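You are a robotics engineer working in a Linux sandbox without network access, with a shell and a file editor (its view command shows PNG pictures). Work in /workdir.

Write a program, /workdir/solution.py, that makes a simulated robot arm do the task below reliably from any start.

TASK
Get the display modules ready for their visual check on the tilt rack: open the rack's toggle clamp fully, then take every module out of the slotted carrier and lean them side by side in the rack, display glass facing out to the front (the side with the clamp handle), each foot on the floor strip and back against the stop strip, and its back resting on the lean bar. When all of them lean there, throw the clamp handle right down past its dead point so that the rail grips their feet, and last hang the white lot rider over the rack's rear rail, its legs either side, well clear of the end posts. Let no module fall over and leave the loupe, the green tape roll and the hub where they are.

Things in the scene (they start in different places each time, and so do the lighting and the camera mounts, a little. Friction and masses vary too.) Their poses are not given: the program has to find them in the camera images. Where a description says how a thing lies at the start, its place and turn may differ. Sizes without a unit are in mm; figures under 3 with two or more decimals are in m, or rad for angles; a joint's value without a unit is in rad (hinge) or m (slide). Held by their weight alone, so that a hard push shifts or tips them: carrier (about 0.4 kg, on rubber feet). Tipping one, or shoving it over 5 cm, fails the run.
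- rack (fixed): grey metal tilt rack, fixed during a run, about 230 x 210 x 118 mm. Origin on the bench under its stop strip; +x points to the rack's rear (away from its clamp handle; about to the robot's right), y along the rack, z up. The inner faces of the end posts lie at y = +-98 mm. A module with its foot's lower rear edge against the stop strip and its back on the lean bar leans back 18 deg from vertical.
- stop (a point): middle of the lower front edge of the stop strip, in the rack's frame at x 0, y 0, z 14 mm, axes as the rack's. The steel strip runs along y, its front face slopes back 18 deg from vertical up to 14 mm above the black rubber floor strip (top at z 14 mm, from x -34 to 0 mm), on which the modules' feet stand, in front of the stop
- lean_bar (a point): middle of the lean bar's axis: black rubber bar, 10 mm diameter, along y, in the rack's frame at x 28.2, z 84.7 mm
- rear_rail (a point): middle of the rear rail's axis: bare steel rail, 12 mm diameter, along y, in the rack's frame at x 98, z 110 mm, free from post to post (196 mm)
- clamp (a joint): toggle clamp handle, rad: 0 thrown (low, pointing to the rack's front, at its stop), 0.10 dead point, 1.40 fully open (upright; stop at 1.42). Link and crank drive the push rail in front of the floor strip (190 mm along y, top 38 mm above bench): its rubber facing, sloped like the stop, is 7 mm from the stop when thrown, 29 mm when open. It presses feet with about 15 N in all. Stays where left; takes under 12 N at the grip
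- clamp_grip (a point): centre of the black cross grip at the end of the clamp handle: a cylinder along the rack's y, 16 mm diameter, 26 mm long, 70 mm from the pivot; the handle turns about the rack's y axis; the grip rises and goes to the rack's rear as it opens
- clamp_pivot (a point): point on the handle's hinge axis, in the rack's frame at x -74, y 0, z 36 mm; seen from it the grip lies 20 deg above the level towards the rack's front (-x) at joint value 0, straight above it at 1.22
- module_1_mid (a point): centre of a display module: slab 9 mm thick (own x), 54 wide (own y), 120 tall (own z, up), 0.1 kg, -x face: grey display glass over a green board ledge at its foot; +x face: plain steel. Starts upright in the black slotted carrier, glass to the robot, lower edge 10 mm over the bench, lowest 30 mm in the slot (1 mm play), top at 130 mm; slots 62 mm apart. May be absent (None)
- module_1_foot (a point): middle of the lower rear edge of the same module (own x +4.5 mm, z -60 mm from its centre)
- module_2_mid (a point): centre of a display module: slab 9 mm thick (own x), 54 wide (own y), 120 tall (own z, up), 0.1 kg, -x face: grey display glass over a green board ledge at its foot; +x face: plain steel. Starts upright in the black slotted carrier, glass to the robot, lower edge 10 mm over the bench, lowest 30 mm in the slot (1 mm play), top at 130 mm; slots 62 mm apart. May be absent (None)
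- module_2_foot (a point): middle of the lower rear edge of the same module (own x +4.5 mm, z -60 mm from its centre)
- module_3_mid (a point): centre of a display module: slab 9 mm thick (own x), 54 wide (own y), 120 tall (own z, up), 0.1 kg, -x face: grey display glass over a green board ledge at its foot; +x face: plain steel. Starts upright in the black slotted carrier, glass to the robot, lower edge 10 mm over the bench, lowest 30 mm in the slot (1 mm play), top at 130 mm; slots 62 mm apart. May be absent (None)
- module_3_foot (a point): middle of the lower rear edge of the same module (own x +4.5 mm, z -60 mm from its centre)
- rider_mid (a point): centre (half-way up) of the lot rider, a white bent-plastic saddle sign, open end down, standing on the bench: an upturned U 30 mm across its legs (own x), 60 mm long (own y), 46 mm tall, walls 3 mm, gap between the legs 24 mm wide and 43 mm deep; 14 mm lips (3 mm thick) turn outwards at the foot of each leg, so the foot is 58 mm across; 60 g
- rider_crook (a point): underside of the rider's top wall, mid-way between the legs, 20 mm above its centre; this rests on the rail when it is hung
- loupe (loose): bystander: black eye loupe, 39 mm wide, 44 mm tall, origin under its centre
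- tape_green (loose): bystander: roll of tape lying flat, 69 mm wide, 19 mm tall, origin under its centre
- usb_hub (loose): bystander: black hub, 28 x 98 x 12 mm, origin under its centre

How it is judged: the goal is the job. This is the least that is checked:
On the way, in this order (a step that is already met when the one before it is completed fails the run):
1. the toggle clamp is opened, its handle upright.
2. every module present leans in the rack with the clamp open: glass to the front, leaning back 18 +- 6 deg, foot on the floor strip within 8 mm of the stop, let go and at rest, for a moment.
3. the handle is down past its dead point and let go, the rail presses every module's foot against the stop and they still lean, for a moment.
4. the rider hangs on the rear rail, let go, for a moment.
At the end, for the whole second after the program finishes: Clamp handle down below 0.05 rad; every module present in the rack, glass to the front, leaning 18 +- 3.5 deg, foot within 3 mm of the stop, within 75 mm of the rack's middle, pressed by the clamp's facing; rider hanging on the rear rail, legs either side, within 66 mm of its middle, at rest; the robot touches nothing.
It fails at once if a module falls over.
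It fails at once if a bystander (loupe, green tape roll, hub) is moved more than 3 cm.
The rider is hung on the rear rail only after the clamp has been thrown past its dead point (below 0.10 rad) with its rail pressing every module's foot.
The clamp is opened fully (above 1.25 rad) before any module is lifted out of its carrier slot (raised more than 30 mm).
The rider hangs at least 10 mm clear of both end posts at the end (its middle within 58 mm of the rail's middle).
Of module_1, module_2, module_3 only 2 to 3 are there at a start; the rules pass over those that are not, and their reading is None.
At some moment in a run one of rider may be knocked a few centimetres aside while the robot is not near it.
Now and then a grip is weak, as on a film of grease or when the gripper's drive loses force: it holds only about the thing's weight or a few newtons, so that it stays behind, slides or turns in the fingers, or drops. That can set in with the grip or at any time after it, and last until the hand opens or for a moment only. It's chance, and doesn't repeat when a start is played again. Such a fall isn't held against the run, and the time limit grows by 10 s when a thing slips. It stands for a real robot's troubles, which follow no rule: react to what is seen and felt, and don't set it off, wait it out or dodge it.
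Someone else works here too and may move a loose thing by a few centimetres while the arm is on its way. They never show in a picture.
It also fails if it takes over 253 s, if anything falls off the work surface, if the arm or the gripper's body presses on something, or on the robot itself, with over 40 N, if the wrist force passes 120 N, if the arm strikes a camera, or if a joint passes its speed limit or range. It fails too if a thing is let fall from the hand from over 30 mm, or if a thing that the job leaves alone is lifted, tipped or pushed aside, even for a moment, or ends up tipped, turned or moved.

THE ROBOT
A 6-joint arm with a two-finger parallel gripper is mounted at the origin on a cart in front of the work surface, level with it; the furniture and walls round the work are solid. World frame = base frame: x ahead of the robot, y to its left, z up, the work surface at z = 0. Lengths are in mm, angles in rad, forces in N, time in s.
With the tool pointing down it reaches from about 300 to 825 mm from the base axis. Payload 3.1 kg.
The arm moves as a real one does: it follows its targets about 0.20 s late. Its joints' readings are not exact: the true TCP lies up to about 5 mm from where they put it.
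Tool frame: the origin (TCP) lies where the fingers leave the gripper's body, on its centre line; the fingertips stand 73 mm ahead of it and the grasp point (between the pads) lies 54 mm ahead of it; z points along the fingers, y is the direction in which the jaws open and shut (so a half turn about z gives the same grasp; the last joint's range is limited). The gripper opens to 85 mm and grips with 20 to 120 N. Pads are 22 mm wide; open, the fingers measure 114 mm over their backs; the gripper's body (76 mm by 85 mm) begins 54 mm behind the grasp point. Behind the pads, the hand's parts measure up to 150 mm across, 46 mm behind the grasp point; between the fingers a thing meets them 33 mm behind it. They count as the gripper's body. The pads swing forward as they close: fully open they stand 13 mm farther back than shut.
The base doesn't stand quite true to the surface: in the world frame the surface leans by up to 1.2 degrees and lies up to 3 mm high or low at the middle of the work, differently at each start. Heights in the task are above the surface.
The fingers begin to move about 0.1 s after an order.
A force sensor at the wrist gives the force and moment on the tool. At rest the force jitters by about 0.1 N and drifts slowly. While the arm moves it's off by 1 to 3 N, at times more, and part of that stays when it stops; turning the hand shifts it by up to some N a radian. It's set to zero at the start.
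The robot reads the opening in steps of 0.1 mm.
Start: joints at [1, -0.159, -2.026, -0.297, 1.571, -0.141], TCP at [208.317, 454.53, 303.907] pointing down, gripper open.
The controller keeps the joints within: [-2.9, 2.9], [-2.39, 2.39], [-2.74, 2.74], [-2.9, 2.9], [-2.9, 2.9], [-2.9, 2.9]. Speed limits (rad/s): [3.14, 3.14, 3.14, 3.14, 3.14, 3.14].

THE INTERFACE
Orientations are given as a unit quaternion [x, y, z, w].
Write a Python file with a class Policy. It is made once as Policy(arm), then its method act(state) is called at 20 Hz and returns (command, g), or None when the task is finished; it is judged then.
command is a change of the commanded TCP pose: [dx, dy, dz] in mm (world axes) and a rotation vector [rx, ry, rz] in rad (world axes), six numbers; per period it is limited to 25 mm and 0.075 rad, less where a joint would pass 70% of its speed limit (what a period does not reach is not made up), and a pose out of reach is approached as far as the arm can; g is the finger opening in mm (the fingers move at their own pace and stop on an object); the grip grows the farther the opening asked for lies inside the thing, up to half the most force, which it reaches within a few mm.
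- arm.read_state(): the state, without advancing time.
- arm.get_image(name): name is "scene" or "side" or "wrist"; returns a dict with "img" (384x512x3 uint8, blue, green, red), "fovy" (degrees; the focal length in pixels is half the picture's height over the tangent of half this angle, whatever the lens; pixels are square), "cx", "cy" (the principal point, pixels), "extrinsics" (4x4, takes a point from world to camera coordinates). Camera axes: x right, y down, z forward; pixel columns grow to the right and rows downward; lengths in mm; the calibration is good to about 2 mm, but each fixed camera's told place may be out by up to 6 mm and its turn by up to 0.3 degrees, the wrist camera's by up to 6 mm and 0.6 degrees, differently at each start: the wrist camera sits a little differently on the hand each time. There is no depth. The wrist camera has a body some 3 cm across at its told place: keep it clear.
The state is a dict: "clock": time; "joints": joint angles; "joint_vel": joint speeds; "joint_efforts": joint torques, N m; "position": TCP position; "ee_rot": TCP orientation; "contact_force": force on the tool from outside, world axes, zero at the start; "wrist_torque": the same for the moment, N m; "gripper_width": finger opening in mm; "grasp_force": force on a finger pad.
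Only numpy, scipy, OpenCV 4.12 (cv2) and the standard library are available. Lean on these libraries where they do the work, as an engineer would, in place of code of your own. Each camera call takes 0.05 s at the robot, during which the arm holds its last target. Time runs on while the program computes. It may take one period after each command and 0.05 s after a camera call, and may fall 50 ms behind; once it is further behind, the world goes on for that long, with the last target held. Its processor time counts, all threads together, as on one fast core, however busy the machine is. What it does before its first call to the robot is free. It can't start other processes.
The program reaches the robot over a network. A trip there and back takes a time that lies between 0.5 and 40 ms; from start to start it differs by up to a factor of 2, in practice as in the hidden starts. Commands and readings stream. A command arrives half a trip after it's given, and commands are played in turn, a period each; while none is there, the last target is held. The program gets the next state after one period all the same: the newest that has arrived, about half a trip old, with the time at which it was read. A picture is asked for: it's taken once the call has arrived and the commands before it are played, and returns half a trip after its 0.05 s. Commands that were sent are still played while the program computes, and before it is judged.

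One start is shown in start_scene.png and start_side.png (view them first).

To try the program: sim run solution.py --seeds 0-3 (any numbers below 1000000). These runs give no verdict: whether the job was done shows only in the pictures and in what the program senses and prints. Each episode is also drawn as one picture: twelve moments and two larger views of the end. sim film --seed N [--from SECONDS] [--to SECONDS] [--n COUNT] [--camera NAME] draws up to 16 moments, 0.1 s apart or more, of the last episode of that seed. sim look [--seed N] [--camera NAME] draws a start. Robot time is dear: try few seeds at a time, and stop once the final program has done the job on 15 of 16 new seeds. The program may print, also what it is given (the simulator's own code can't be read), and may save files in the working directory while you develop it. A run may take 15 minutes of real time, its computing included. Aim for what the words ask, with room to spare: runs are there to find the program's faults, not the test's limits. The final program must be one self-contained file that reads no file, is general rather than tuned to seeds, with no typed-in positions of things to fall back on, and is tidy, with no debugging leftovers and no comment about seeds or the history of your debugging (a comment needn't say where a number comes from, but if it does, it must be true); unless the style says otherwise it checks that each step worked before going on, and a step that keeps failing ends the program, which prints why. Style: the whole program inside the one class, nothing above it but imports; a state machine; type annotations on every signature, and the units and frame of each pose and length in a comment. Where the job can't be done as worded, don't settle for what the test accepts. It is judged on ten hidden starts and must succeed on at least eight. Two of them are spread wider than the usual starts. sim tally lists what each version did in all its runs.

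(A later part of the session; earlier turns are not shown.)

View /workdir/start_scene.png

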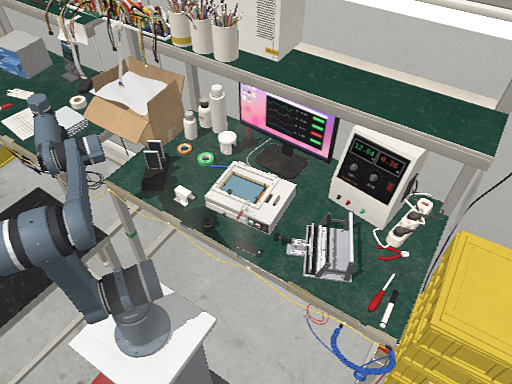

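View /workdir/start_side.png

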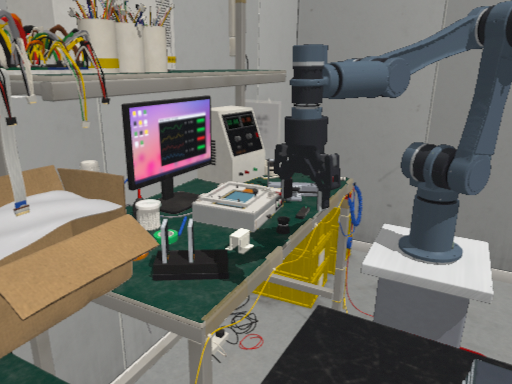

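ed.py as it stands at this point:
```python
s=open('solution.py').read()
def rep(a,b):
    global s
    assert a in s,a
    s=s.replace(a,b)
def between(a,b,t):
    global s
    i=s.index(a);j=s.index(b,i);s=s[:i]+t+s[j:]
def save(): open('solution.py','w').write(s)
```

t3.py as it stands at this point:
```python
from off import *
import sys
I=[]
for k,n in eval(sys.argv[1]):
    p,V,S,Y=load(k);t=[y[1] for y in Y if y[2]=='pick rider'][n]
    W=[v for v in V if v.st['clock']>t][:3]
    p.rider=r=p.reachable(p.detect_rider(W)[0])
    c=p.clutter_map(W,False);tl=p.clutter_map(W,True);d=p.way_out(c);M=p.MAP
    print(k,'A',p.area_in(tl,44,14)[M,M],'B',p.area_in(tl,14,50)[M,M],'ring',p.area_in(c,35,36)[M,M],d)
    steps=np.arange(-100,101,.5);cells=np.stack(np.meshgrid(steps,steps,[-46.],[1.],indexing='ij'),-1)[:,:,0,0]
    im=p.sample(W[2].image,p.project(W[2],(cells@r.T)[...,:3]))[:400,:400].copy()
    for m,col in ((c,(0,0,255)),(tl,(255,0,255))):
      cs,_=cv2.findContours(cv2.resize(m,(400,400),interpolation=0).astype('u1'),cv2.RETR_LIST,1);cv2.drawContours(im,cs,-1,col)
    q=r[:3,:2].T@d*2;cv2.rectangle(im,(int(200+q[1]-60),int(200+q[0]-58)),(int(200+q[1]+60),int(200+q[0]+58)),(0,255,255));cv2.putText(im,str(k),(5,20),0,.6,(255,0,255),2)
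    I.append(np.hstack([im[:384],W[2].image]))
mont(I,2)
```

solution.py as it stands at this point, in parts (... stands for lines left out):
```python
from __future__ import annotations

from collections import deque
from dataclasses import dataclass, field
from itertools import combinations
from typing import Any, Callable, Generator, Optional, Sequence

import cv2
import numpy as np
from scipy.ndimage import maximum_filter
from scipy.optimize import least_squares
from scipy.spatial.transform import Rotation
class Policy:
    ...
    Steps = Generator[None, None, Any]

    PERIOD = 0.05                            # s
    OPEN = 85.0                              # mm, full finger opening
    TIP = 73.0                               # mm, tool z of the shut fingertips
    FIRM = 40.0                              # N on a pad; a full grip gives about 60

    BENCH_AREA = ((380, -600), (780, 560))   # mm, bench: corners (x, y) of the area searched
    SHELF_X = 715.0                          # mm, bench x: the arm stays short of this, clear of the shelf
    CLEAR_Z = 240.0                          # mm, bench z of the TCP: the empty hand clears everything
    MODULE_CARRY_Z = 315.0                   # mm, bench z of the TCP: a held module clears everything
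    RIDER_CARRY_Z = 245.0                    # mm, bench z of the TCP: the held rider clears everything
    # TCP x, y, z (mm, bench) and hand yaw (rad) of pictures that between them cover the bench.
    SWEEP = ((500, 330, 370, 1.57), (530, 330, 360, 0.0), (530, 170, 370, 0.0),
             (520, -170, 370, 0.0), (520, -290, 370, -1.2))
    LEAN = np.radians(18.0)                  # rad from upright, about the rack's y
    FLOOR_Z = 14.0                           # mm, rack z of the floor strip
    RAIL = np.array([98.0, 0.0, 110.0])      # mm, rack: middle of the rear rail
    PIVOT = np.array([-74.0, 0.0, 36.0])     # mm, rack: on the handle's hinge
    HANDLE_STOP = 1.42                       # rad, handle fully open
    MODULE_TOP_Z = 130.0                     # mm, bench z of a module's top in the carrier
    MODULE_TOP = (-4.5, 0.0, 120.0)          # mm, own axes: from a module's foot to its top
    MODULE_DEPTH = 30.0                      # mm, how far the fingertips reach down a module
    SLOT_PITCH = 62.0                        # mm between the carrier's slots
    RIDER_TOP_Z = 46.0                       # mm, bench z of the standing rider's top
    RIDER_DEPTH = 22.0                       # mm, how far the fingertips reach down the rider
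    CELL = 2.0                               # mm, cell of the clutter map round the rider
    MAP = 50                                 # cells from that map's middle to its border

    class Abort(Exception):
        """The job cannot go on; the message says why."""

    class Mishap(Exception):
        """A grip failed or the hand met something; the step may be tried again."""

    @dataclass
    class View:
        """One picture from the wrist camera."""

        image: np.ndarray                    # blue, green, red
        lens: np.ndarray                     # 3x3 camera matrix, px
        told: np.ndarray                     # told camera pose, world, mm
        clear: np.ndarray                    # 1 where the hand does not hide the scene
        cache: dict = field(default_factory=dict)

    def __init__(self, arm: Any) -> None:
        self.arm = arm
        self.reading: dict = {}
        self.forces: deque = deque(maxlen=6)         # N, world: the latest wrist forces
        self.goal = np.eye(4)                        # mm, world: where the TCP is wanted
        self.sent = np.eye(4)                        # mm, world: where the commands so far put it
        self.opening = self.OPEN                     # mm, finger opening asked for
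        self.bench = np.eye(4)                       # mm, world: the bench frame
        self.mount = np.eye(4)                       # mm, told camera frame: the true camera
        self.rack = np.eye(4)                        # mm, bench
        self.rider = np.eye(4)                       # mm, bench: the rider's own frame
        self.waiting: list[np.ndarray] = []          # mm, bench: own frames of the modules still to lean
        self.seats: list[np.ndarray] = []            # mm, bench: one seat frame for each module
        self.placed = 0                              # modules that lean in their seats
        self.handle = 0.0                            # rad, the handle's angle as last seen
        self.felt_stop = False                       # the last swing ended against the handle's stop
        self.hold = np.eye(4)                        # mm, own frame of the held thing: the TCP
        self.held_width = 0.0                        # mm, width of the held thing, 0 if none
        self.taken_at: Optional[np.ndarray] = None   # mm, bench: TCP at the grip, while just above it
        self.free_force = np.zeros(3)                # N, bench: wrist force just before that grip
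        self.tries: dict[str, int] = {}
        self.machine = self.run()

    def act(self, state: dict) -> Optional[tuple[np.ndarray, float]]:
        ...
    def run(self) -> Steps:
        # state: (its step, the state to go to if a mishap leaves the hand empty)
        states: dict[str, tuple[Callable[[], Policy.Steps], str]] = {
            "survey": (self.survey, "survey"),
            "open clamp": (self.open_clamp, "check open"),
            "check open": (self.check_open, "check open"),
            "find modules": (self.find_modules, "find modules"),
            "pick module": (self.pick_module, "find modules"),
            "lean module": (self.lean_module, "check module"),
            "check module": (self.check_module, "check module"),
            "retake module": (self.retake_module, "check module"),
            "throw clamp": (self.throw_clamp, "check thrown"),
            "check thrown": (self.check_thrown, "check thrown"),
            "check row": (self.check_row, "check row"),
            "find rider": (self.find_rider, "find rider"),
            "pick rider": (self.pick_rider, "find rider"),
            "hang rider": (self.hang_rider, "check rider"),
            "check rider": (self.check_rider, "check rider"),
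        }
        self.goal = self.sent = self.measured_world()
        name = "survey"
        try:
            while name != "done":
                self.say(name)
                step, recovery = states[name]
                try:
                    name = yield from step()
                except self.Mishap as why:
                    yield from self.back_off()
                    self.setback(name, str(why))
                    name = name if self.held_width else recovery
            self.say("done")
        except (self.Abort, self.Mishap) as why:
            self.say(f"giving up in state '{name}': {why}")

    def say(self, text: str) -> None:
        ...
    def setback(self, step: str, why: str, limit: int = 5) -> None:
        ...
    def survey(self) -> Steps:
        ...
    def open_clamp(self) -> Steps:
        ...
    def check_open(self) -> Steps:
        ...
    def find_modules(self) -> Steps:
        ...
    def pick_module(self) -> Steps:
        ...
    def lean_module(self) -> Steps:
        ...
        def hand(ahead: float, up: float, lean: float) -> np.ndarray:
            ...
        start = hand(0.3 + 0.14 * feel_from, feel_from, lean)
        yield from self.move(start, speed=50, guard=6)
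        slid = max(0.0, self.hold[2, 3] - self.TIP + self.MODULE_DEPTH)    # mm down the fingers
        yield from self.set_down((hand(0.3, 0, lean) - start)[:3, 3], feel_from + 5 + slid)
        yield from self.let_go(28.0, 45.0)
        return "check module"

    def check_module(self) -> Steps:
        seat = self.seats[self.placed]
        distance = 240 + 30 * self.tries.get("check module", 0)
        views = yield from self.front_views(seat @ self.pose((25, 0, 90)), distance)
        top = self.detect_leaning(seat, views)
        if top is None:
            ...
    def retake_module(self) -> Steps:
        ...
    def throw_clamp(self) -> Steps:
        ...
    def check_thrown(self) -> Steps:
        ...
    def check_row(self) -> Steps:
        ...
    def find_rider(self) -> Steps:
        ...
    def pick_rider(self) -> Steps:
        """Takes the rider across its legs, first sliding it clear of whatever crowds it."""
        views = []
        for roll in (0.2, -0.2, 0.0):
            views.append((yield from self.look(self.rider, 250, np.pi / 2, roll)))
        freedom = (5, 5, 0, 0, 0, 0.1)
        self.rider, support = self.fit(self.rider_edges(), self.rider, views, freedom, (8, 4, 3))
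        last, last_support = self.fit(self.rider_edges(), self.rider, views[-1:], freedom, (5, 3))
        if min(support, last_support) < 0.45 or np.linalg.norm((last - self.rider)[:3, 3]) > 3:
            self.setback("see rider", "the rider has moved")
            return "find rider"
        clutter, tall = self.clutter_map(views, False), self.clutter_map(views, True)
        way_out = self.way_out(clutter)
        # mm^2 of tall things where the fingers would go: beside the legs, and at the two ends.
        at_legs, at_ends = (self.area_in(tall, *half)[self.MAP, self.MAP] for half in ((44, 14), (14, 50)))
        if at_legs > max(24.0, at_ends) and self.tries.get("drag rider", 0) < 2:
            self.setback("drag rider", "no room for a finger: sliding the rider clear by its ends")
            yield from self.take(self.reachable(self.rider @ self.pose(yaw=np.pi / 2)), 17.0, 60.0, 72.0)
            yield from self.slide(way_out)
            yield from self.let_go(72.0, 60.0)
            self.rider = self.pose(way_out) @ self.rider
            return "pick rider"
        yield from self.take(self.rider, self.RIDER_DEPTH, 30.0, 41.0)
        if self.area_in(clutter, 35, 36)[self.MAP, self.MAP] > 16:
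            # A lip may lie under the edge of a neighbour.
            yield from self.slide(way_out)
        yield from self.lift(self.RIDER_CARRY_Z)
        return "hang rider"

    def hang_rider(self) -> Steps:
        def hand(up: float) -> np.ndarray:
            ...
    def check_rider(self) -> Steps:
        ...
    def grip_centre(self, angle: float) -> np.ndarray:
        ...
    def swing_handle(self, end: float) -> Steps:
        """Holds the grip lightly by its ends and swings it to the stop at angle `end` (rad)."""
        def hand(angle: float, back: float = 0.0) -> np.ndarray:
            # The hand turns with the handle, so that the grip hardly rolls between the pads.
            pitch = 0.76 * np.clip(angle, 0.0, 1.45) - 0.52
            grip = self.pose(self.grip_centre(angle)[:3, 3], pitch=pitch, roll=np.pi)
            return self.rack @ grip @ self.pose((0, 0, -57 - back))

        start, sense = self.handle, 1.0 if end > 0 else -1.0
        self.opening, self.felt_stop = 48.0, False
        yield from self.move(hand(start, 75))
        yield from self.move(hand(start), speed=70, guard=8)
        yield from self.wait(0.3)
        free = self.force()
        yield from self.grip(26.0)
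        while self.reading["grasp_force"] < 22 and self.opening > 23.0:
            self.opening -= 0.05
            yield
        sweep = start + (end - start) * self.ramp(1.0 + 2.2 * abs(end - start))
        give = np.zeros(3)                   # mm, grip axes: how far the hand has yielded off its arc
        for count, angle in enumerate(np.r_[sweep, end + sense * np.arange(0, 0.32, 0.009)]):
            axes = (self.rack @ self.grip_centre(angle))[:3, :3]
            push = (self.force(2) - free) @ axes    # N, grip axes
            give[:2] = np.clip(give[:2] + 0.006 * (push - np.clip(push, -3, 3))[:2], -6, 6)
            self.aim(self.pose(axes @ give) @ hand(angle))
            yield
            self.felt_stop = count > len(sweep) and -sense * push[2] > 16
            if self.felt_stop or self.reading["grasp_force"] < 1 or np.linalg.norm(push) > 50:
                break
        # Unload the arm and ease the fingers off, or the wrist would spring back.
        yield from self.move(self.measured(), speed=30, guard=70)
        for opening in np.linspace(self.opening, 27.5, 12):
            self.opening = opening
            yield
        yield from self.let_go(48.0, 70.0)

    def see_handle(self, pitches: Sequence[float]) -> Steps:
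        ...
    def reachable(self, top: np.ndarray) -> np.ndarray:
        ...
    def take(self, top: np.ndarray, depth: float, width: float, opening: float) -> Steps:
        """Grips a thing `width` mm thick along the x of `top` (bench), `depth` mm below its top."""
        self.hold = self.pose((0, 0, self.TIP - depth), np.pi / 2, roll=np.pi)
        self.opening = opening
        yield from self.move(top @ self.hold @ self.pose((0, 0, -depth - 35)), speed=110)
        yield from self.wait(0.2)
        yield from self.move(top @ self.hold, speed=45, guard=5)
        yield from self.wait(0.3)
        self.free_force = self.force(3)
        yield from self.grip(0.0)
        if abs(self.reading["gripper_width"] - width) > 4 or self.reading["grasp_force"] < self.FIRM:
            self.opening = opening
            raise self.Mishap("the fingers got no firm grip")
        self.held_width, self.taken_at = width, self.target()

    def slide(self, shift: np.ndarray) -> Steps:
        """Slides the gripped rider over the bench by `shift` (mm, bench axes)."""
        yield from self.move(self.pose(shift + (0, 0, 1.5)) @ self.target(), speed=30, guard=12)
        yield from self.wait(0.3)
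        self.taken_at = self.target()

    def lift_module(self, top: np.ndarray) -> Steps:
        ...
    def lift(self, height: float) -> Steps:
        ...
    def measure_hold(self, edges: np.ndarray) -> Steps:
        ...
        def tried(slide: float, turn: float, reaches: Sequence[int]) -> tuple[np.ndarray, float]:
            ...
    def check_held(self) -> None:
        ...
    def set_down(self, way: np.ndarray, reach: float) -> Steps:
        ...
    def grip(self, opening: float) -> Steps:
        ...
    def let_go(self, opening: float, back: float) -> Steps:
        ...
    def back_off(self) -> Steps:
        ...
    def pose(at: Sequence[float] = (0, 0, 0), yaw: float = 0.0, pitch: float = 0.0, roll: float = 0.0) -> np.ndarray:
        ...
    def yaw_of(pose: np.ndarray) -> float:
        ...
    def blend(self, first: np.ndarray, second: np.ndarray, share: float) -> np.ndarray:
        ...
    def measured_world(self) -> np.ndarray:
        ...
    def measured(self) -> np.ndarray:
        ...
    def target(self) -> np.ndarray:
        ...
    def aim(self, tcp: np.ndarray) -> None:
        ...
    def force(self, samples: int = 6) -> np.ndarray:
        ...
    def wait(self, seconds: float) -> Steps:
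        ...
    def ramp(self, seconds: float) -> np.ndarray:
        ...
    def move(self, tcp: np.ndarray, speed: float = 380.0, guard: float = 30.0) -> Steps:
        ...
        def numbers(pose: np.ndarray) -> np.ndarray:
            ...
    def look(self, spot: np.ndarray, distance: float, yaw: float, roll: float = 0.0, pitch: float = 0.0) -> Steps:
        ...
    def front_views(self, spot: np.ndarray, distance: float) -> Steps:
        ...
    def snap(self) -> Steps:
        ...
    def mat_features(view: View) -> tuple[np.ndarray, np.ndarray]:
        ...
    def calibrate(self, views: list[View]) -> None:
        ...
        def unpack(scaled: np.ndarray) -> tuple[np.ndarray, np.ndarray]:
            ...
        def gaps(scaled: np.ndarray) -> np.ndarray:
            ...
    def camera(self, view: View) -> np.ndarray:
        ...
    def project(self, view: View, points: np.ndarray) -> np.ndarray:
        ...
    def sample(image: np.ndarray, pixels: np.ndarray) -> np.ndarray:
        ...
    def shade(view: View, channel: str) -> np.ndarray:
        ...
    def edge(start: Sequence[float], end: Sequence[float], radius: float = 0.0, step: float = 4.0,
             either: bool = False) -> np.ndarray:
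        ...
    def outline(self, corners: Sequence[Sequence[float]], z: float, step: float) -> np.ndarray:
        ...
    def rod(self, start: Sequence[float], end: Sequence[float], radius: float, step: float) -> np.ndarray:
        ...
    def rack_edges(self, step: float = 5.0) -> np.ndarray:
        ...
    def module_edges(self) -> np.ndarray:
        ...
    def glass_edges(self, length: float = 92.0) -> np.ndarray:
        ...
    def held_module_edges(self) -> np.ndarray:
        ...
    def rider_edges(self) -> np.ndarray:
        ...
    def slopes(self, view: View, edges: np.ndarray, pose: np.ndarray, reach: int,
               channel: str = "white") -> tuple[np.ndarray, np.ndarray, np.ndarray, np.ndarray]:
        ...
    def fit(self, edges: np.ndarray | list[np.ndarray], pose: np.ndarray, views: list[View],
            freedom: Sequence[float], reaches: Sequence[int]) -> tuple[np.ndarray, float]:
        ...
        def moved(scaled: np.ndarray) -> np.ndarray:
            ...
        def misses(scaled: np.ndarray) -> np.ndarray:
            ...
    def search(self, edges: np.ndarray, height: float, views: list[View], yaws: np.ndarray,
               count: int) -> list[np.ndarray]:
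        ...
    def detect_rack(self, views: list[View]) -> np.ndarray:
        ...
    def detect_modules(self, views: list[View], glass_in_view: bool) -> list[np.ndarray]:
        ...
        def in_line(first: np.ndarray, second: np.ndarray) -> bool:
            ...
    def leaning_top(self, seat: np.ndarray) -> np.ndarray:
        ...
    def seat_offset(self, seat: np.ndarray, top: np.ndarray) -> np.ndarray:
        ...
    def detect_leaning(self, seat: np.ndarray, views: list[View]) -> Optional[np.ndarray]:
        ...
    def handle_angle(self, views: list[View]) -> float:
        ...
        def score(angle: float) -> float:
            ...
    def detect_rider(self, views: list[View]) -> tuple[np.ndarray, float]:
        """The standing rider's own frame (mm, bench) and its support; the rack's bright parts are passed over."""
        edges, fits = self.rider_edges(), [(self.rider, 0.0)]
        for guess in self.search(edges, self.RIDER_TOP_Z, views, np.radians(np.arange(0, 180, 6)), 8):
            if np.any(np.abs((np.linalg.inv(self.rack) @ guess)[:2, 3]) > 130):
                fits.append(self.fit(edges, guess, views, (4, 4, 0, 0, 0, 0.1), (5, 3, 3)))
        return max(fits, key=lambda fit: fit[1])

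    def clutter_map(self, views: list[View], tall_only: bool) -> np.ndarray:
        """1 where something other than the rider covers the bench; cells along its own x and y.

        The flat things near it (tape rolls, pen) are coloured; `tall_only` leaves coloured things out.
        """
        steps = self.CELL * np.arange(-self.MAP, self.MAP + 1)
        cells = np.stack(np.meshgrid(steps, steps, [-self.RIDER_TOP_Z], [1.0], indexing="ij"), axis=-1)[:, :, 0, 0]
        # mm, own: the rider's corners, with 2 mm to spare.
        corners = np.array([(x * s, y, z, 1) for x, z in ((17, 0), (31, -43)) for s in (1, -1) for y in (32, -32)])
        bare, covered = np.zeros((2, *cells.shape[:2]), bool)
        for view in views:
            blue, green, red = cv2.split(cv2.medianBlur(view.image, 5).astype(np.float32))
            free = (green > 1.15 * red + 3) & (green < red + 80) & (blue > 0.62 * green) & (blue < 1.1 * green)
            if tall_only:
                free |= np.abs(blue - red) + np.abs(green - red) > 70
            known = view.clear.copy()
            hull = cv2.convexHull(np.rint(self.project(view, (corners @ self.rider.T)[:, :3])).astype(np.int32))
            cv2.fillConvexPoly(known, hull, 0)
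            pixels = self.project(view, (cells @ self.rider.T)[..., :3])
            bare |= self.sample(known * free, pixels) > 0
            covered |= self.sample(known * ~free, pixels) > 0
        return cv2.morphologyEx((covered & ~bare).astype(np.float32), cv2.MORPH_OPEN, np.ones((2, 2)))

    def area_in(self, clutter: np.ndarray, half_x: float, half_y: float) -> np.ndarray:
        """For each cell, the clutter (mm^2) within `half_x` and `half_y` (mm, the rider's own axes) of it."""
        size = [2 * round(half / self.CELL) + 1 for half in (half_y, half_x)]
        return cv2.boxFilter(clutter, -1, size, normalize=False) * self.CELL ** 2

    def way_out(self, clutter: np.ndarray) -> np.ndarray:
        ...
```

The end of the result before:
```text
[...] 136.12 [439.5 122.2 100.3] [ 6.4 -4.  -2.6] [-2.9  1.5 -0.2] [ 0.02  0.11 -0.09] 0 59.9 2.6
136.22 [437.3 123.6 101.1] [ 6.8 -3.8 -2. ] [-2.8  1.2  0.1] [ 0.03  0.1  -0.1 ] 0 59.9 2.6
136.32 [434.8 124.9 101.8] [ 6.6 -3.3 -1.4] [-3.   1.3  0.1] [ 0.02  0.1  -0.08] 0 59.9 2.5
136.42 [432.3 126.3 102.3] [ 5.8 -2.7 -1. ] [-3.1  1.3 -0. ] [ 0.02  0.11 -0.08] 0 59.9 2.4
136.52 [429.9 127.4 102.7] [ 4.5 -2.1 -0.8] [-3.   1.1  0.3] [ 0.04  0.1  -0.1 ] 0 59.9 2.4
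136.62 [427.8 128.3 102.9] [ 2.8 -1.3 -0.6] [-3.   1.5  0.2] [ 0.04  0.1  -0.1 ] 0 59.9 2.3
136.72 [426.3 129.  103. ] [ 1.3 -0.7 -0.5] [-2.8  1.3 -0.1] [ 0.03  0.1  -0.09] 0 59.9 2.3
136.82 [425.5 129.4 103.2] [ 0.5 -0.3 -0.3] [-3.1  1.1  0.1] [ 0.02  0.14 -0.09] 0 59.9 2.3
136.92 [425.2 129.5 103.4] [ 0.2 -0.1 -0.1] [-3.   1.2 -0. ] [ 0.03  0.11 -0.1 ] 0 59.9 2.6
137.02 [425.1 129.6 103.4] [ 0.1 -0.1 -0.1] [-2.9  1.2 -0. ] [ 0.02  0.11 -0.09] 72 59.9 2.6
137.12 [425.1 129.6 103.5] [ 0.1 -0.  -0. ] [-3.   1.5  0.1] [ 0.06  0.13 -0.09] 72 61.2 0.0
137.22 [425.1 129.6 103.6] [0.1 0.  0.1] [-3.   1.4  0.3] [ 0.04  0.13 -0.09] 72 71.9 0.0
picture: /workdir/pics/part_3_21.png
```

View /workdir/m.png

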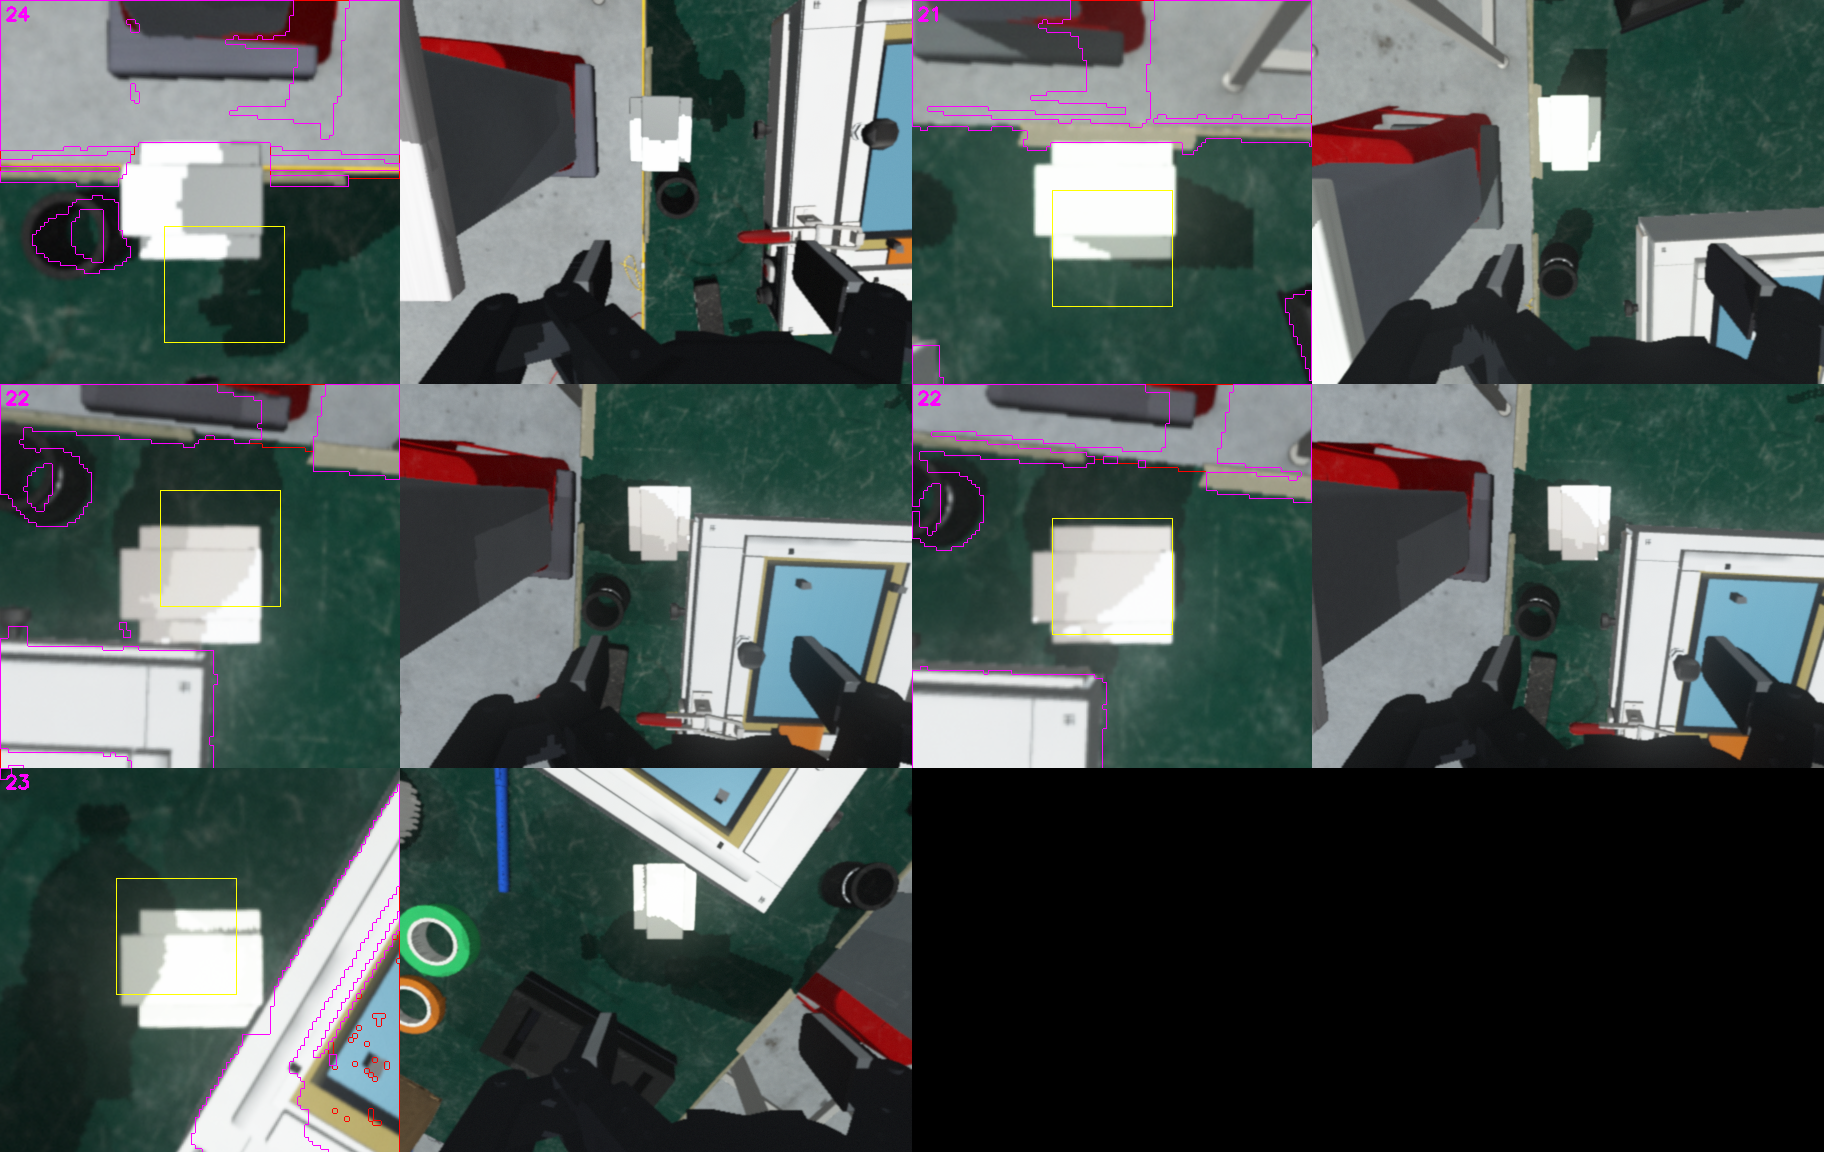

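```bash
cd /workdir; python3 - <<'E'
from ed import *
between("        clutter, tall = self.clutter_map","        yield from self.lift(self.RIDER_CARRY_Z)",'''        covered, things, tall = self.clutter_maps(views)
        way_out = self.way_out(covered)
        # Where along the rider's y the fingers find most room beside its legs, and along its x at its ends.
        at_legs, along = self.best_gap(self.area_in(tall, 44, 14)[self.MAP], 16.0)
        at_ends, across = self.best_gap(self.area_in(tall, 14, 50)[:, self.MAP], 10.0)
        if at_legs > at_ends + 24 and self.tries.get("drag rider", 0) < 2:
            self.setback("drag rider", "no room for a finger: sliding the rider clear by its ends")
            ends = self.reachable(self.rider @ self.pose((across, 0, 0), np.pi / 2))
            yield from self.take(ends, 17.0, 60.0, 72.0)
            yield from self.slide(way_out)
            yield from self.let_go(72.0, 60.0)
            self.rider = self.pose(way_out) @ self.rider
            return "pick rider"
        yield from self.take(self.rider, self.RIDER_DEPTH, 30.0, 41.0, along)
        if self.area_in(things, 35, 36)[self.MAP, self.MAP] > 16:
            # A lip may lie under the edge of a neighbour.
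            yield from self.slide(way_out)
''')
between("    def take(","        self.opening = opening\n        yield from self.move(top",'''    def take(self, top: np.ndarray, depth: float, width: float, opening: float, along: float = 0.0) -> Steps:
        """Grips a thing `width` mm thick in the x of `top` (bench), `depth` mm down and `along` mm in its y."""
        self.hold = self.pose((0, along, self.TIP - depth), np.pi / 2, roll=np.pi)
''')
between("    def clutter_map(","    def area_in(",'''    def clutter_maps(self, views: list[View]) -> list[np.ndarray]:
        """Three maps round the rider, cells along its own x and y: 1 where there is no bare mat, where a
        thing lies, and where a tall one stands. The flat things near it (tape rolls, pen) are coloured."""
        steps = self.CELL * np.arange(-self.MAP, self.MAP + 1)
        cells = np.stack(np.meshgrid(steps, steps, [-self.RIDER_TOP_Z], [1.0], indexing="ij"), axis=-1)[:, :, 0, 0]
        cells = (cells @ self.rider.T)[..., :3]    # mm, bench
        # mm, own: the rider's corners, with 2 mm to spare.
        corners = np.array([(x * s, y, z, 1) for x, z in ((17, 0), (31, -43)) for s in (1, -1) for y in (32, -32)])
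        inset = cells[..., 0] - self.FRONT_X       # mm from the bench's front edge
        seen, cleared = np.zeros(inset.shape, bool), np.zeros((3, *inset.shape), bool)
        for view in views:
            known = view.clear.copy()
            hull = cv2.convexHull(np.rint(self.project(view, (corners @ self.rider.T)[:, :3])).astype(np.int32))
            cv2.fillConvexPoly(known, hull, 0)
            pixels = self.project(view, cells)
            known = self.sample(known, pixels) > 0
            blue, green, red = cv2.split(self.sample(cv2.medianBlur(view.image, 5), pixels).astype(np.float32))
            mat = (green > 1.15 * red + 3) & (green < red + 80) & (blue > 0.62 * green) & (blue < 1.1 * green)
            rim = (inset < 0) | ((inset < 22) & (red > 55))    # the drop and the pale trim along it
            coloured = np.abs(blue - red) + np.abs(green - red) > 70
            seen |= known
            cleared |= known & np.array([mat, mat | rim, mat | rim | coloured])
        return [cv2.morphologyEx((seen & ~free).astype(np.float32), cv2.MORPH_OPEN, np.ones((2, 2)))
                for free in cleared]

    def best_gap(self, areas: np.ndarray, reach: float) -> tuple[float, float]:
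        """In a line of `areas` (mm^2) through the map's middle, the best within `reach` mm and its place (mm)."""
        places = self.CELL * np.arange(-self.MAP, self.MAP + 1)
        best = np.argmin(np.where(np.abs(places) <= reach, areas + 3 * np.abs(places), np.inf))
        return float(areas[best]), float(places[best])

''')
rep("((380, -600), (780, 560))","((350, -600), (780, 560))")
rep("    SHELF_X =","    FRONT_X = 376.0                          # mm, bench x of the bench's front edge\n    SHELF_X =")
rep("shift + (0, 0, 1.5)","shift + (0, 0, 2.5)")
save()
s=open('t3.py').read()
s=s.replace("c=p.clutter_map(W,False);tl=p.clutter_map(W,True);d=p.way_out(c)","c0,c,tl=p.clutter_maps(W);d=p.way_out(c0)").replace("p.area_in(tl,44,14)[M,M]","p.best_gap(p.area_in(tl,44,14)[M],16)").replace("p.area_in(tl,14,50)[M,M]","p.best_gap(p.area_in(tl,14,50)[:,M],10)").replace("np.hstack([im[:384],W[2].image])","im").replace("mont(I,2)","mont(I,5)")
open('t3.py','w').write(s)
E
python3 t3.py "[(k,0) for k in (24,21,22,23,7,9,10,11,12,13,14,16,17,18,19)]" | grep -v '^   '
cat > fault.py <<'E'
_P2=Policy
class Policy(_P2):
    n1=0;n2=0;n3=0
    def seat_offset(s,seat,top):
        o=super().seat_offset(seat,top)
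        import sys
        if sys._getframe(1).f_code.co_name=='check_module' and s.placed==1 and not s.n1: s.n1=1; return o+[5,0,0]
        return o
    def measure_hold(s,e):
        if s.placed==0 and s.n2<2:
            if s.n2==0: s.true=s.hold.copy(); s.hold=s.pose((0,0,-20))@s.hold
            s.n2+=1; yield from s.snap(); return
        if s.n2==2: s.n2=3; s.hold=s.true
        yield from super().measure_hold(e)
    def act(s,st):
        r=super().act(st)
        if r is not None and s.placed==len(s.seats)>0 and 22<s.opening<25.5 and s.n3<60:
            s.n3+=1
        elif r is not None and s.n3==60 and s.opening<26: return r[0],30.
        elif s.n3==60: s.n3=61
        return r
E
cat solution.py wrap.py fault.py > devf.py; sim run devf.py --seeds 21 | grep -v -e 's\] check'
```

View /workdir/m.png

```text
24 A (0.0, 0.0) B (64.0, -10.0) ring 12.0 [41.88 12.42  0.  ]
21 A (0.0, 0.0) B (0.0, 0.0) ring 0.0 [23.99  0.52  0.  ]
22 A (72.0, 16.0) B (0.0, 0.0) ring 196.0 [-18.97   8.01   0.  ]
23 A (0.0, 0.0) B (96.0, -10.0) ring 92.0 [ 6.22 19.01  0.  ]
7 A (0.0, 0.0) B (0.0, 0.0) ring 12.0 [ -9.88 -30.7    0.  ]
9 A (0.0, 0.0) B (48.0, 10.0) ring 36.0 [-2.28 16.93  0.  ]
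10 A (0.0, 0.0) B (0.0, 0.0) ring 104.0 [ -0.21 -21.54   0.  ]
11 A (0.0, 0.0) B (20.0, 0.0) ring 0.0 [-1.   -4.36  0.  ]
12 A (0.0, 0.0) B (220.0, 10.0) ring 120.0 [  3.83 -21.2    0.  ]
13 A (0.0, 0.0) B (240.0, 0.0) ring 76.0 [-3.36 13.74  0.  ]
14 A (0.0, 0.0) B (272.0, -8.0) ring 0.0 [-1.81  8.04  0.  ]
16 A (0.0, 0.0) B (92.0, -10.0) ring 64.0 [ 6.2  19.02  0.  ]
17 A (0.0, 0.0) B (0.0, 0.0) ring 92.0 [-3.03 19.77  0.  ]
18 A (0.0, 0.0) B (0.0, 0.0) ring 0.0 [-0.8   1.83  0.  ]
19 A (0.0, 0.0) B (0.0, 0.0) ring 64.0 [-15.3   -4.68   0.  ]
seed 21: ran (159.48 s, 3.3 s of it while the program computed)
  peaks (forces smoothed over 0.04 s; joint_speed as a share of its limit): {'wrist_N': 30.3, 'joint_speed': 0.49}; upsets: ['rider knocked at 32.6 s']
  printed:
    log 25
    [   0.0 s] survey
         17.3 survey (<[ 5.243e+02 -3.346e+02  1.000e-01] [-73.5   0.    0. ]> 0.82)
         17.3 handle 0.01 False
         17.3 rider (<[417.3  76.7  46. ] [154.5   0.    0. ]> 0.91)
    [  17.3 s] open clamp
         34.9 handle 1.43 True
    [  34.9 s] find modules
    [  38.9 s] pick module
         40.2 pick_module (<[540.3 251.4 130. ] [-0.4  0.   0. ]> 1.00)
    [  47.0 s] lean module
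    [  54.1 s] the hand met something on its way; trying again
    [  54.1 s] lean module
         62.9 down -37.81 [ 0.  0. 43.] 61.30
         66.2 leaning [-0.4 -1.3  2.6] 0.84
    [  66.2 s] pick module
         69.2 pick_module (<[599.8 250.3 130. ] [0.1 0.  0. ]> 1.00)
    [  76.0 s] lean module
         84.8 down -15.21 [ 0.  0. 43.] 61.11
         88.0 leaning [-0.4 -0.9  2.6] 0.84
    [  88.0 s] the module's top is [ 4.6 -0.9  2.6] mm off its place; trying again
    [  88.0 s] retake module
    [  95.2 s] lean module
         101.7 down -12.52 [ 0.  0. 43.] 61.46
         105.0 leaning [-0.2  0.3  2.7] 0.86
    [ 105.0 s] throw clamp
         118.6 handle 0.72 False
    [ 118.6 s] the handle only got down to 0.72 rad; trying again
    [ 118.6 s] throw clamp
         131.0 handle 0.01 True
         134.8 leaning [-0.1 -0.6  2.2] 0.83
         134.8 leaning [-0.1  0.5  2.2] 0.91
    [ 134.8 s] find rider
         137.2 rider (<[382.7  38.4  46. ] [0.7 0.  0. ]> 0.83)
    [ 137.2 s] pick rider
         141.3 pick_rider (<[382.2  37.9  46. ] [0.6 0.  0. ]> 0.72)
         141.3 pick_rider (<[382.2  37.9  46. ] [0.6 0.  0. ]> 0.62)
    [ 148.2 s] hang rider
         154.8 down -12.56 [ 0.  0. 51.] 63.47
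         158.1 hung <[ 97.7   0.3 117.8] [-0.4 -0.7  0.6]> 0.81
    [ 158.1 s] done
seed 21 drawn, picture: /workdir/pics/film_29_21.png
1 run
```

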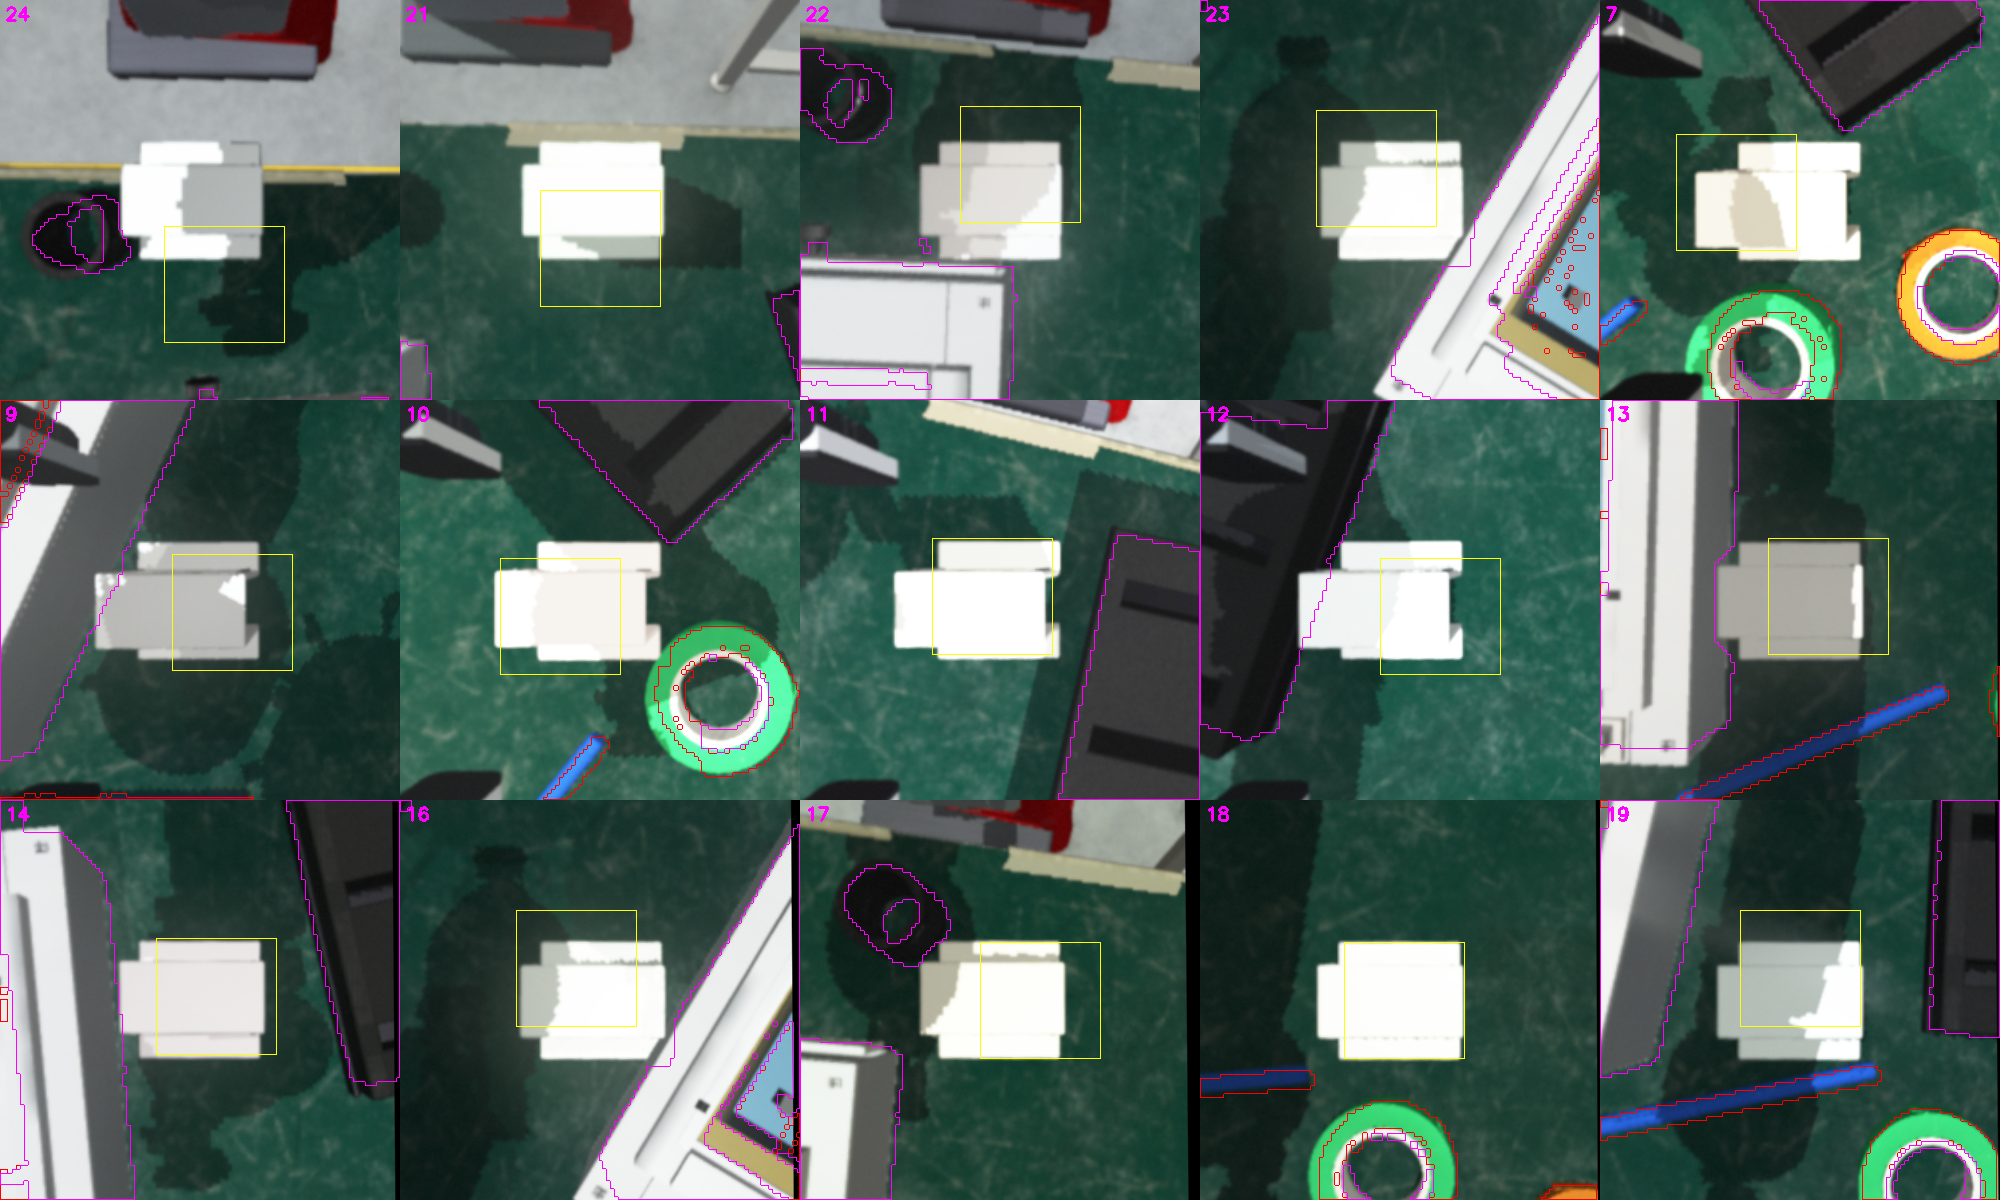

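```bash
cd /workdir; python3 - <<'E'
from ed import *
rep("from dataclasses import dataclass, field\n","")
between("    @dataclass\n","    def __init__(self, arm",'''    class View:
        """One picture from the wrist camera."""

        def __init__(self, image: np.ndarray, lens: np.ndarray, told: np.ndarray, clear: np.ndarray) -> None:
            self.image = image               # blue, green, red
            self.lens = lens                 # px, 3x3 camera matrix
            self.told = told                 # mm, world: the camera's told pose
            self.clear = clear               # 1 where the hand does not hide the scene
            self.cache: dict = {}

''')
rep('''            self.setback("drag rider", "no room for a finger: sliding the rider clear by its ends")''','''            self.setback("drag rider", "no room for a finger, so the rider is first slid clear by its ends")''')
save()
E
sim run solution.py --seeds 100-107 > o1.txt; grep -v -E 's\] (survey|open clamp|check|find|pick|lean module|throw clamp|hang rider)|printed' o1.txt
```

```text
seed 100: ran (127.92 s, 3.08 s of it while the program computed)
  peaks (forces smoothed over 0.04 s; joint_speed as a share of its limit): {'wrist_N': 40.88, 'joint_speed': 0.49}; upsets: ['rider knocked at 17.4 s']
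    [ 126.5 s] done
seed 101: ran (126.28 s, 3.23 s of it while the program computed)
  peaks (forces smoothed over 0.04 s; joint_speed as a share of its limit): {'wrist_N': 34.37, 'joint_speed': 0.59}; upsets: ['rider knocked at 29.1 s']
    [ 124.9 s] done
seed 102: ran (152.07 s, 3.66 s of it while the program computed)
  peaks (forces smoothed over 0.04 s; joint_speed as a share of its limit): {'wrist_N': 28.57, 'joint_speed': 0.55}; upsets: ['rider was moved 26 mm at 40.1 s', 'rider knocked at 49.7 s']
    [ 150.6 s] done
seed 103: ran (126.82 s, 3.18 s of it while the program computed)
  peaks (forces smoothed over 0.04 s; joint_speed as a share of its limit): {'wrist_N': 32.5, 'joint_speed': 0.51}; upsets: ['rider knocked at 31.7 s', 'rider was moved 18 mm at 39.8 s']
    [ 125.4 s] done
seed 104: ran (183.87 s, 3.75 s of it while the program computed)
  peaks (forces smoothed over 0.04 s; joint_speed as a share of its limit): {'wrist_N': 38.99, 'joint_speed': 0.56}; upsets: ['rider knocked at 26.8 s']
    [  88.8 s] the grip went weak; trying again
    [ 137.8 s] no room for a finger, so the rider is first slid clear by its ends; trying again
    [ 149.7 s] no room for a finger, so the rider is first slid clear by its ends; trying again
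    [ 174.5 s] the thing has shifted in the fingers; allowing for it
    [ 182.5 s] done
seed 105: ran (140.51 s, 3.18 s of it while the program computed)
  peaks (forces smoothed over 0.04 s; joint_speed as a share of its limit): {'wrist_N': 41.67, 'joint_speed': 0.53}; upsets: ['rider was moved 29 mm at 40.7 s', 'rider knocked at 42.6 s']
    [  70.3 s] the grip went weak; trying again
    [ 139.1 s] done
seed 106: ran (127.87 s, 3.08 s of it while the program computed)
  peaks (forces smoothed over 0.04 s; joint_speed as a share of its limit): {'wrist_N': 37.46, 'joint_speed': 0.52}; upsets: ['rider knocked at 47.2 s']
    [ 126.5 s] done
seed 107: ran (168.74 s, 4.18 s of it while the program computed)
  peaks (forces smoothed over 0.04 s; joint_speed as a share of its limit): {'wrist_N': 33.89, 'joint_speed': 0.57}; upsets: ['rider knocked at 17.0 s']
    [  46.6 s] the grip went weak; trying again
    [ 144.2 s] the grip went weak; trying again
    [ 167.3 s] done
seed 100 drawn, picture: /workdir/pics/film_37_100.png
seed 101 drawn, picture: /workdir/pics/film_37_101.png
seed 102 drawn, picture: /workdir/pics/film_37_102.png
seed 103 drawn, picture: /workdir/pics/film_37_103.png
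seed 104 drawn, picture: /workdir/pics/film_37_104.png
seed 105 drawn, picture: /workdir/pics/film_37_105.png
seed 106 drawn, picture: /workdir/pics/film_37_106.png
seed 107 drawn, picture: /workdir/pics/film_37_107.png
8 run
```

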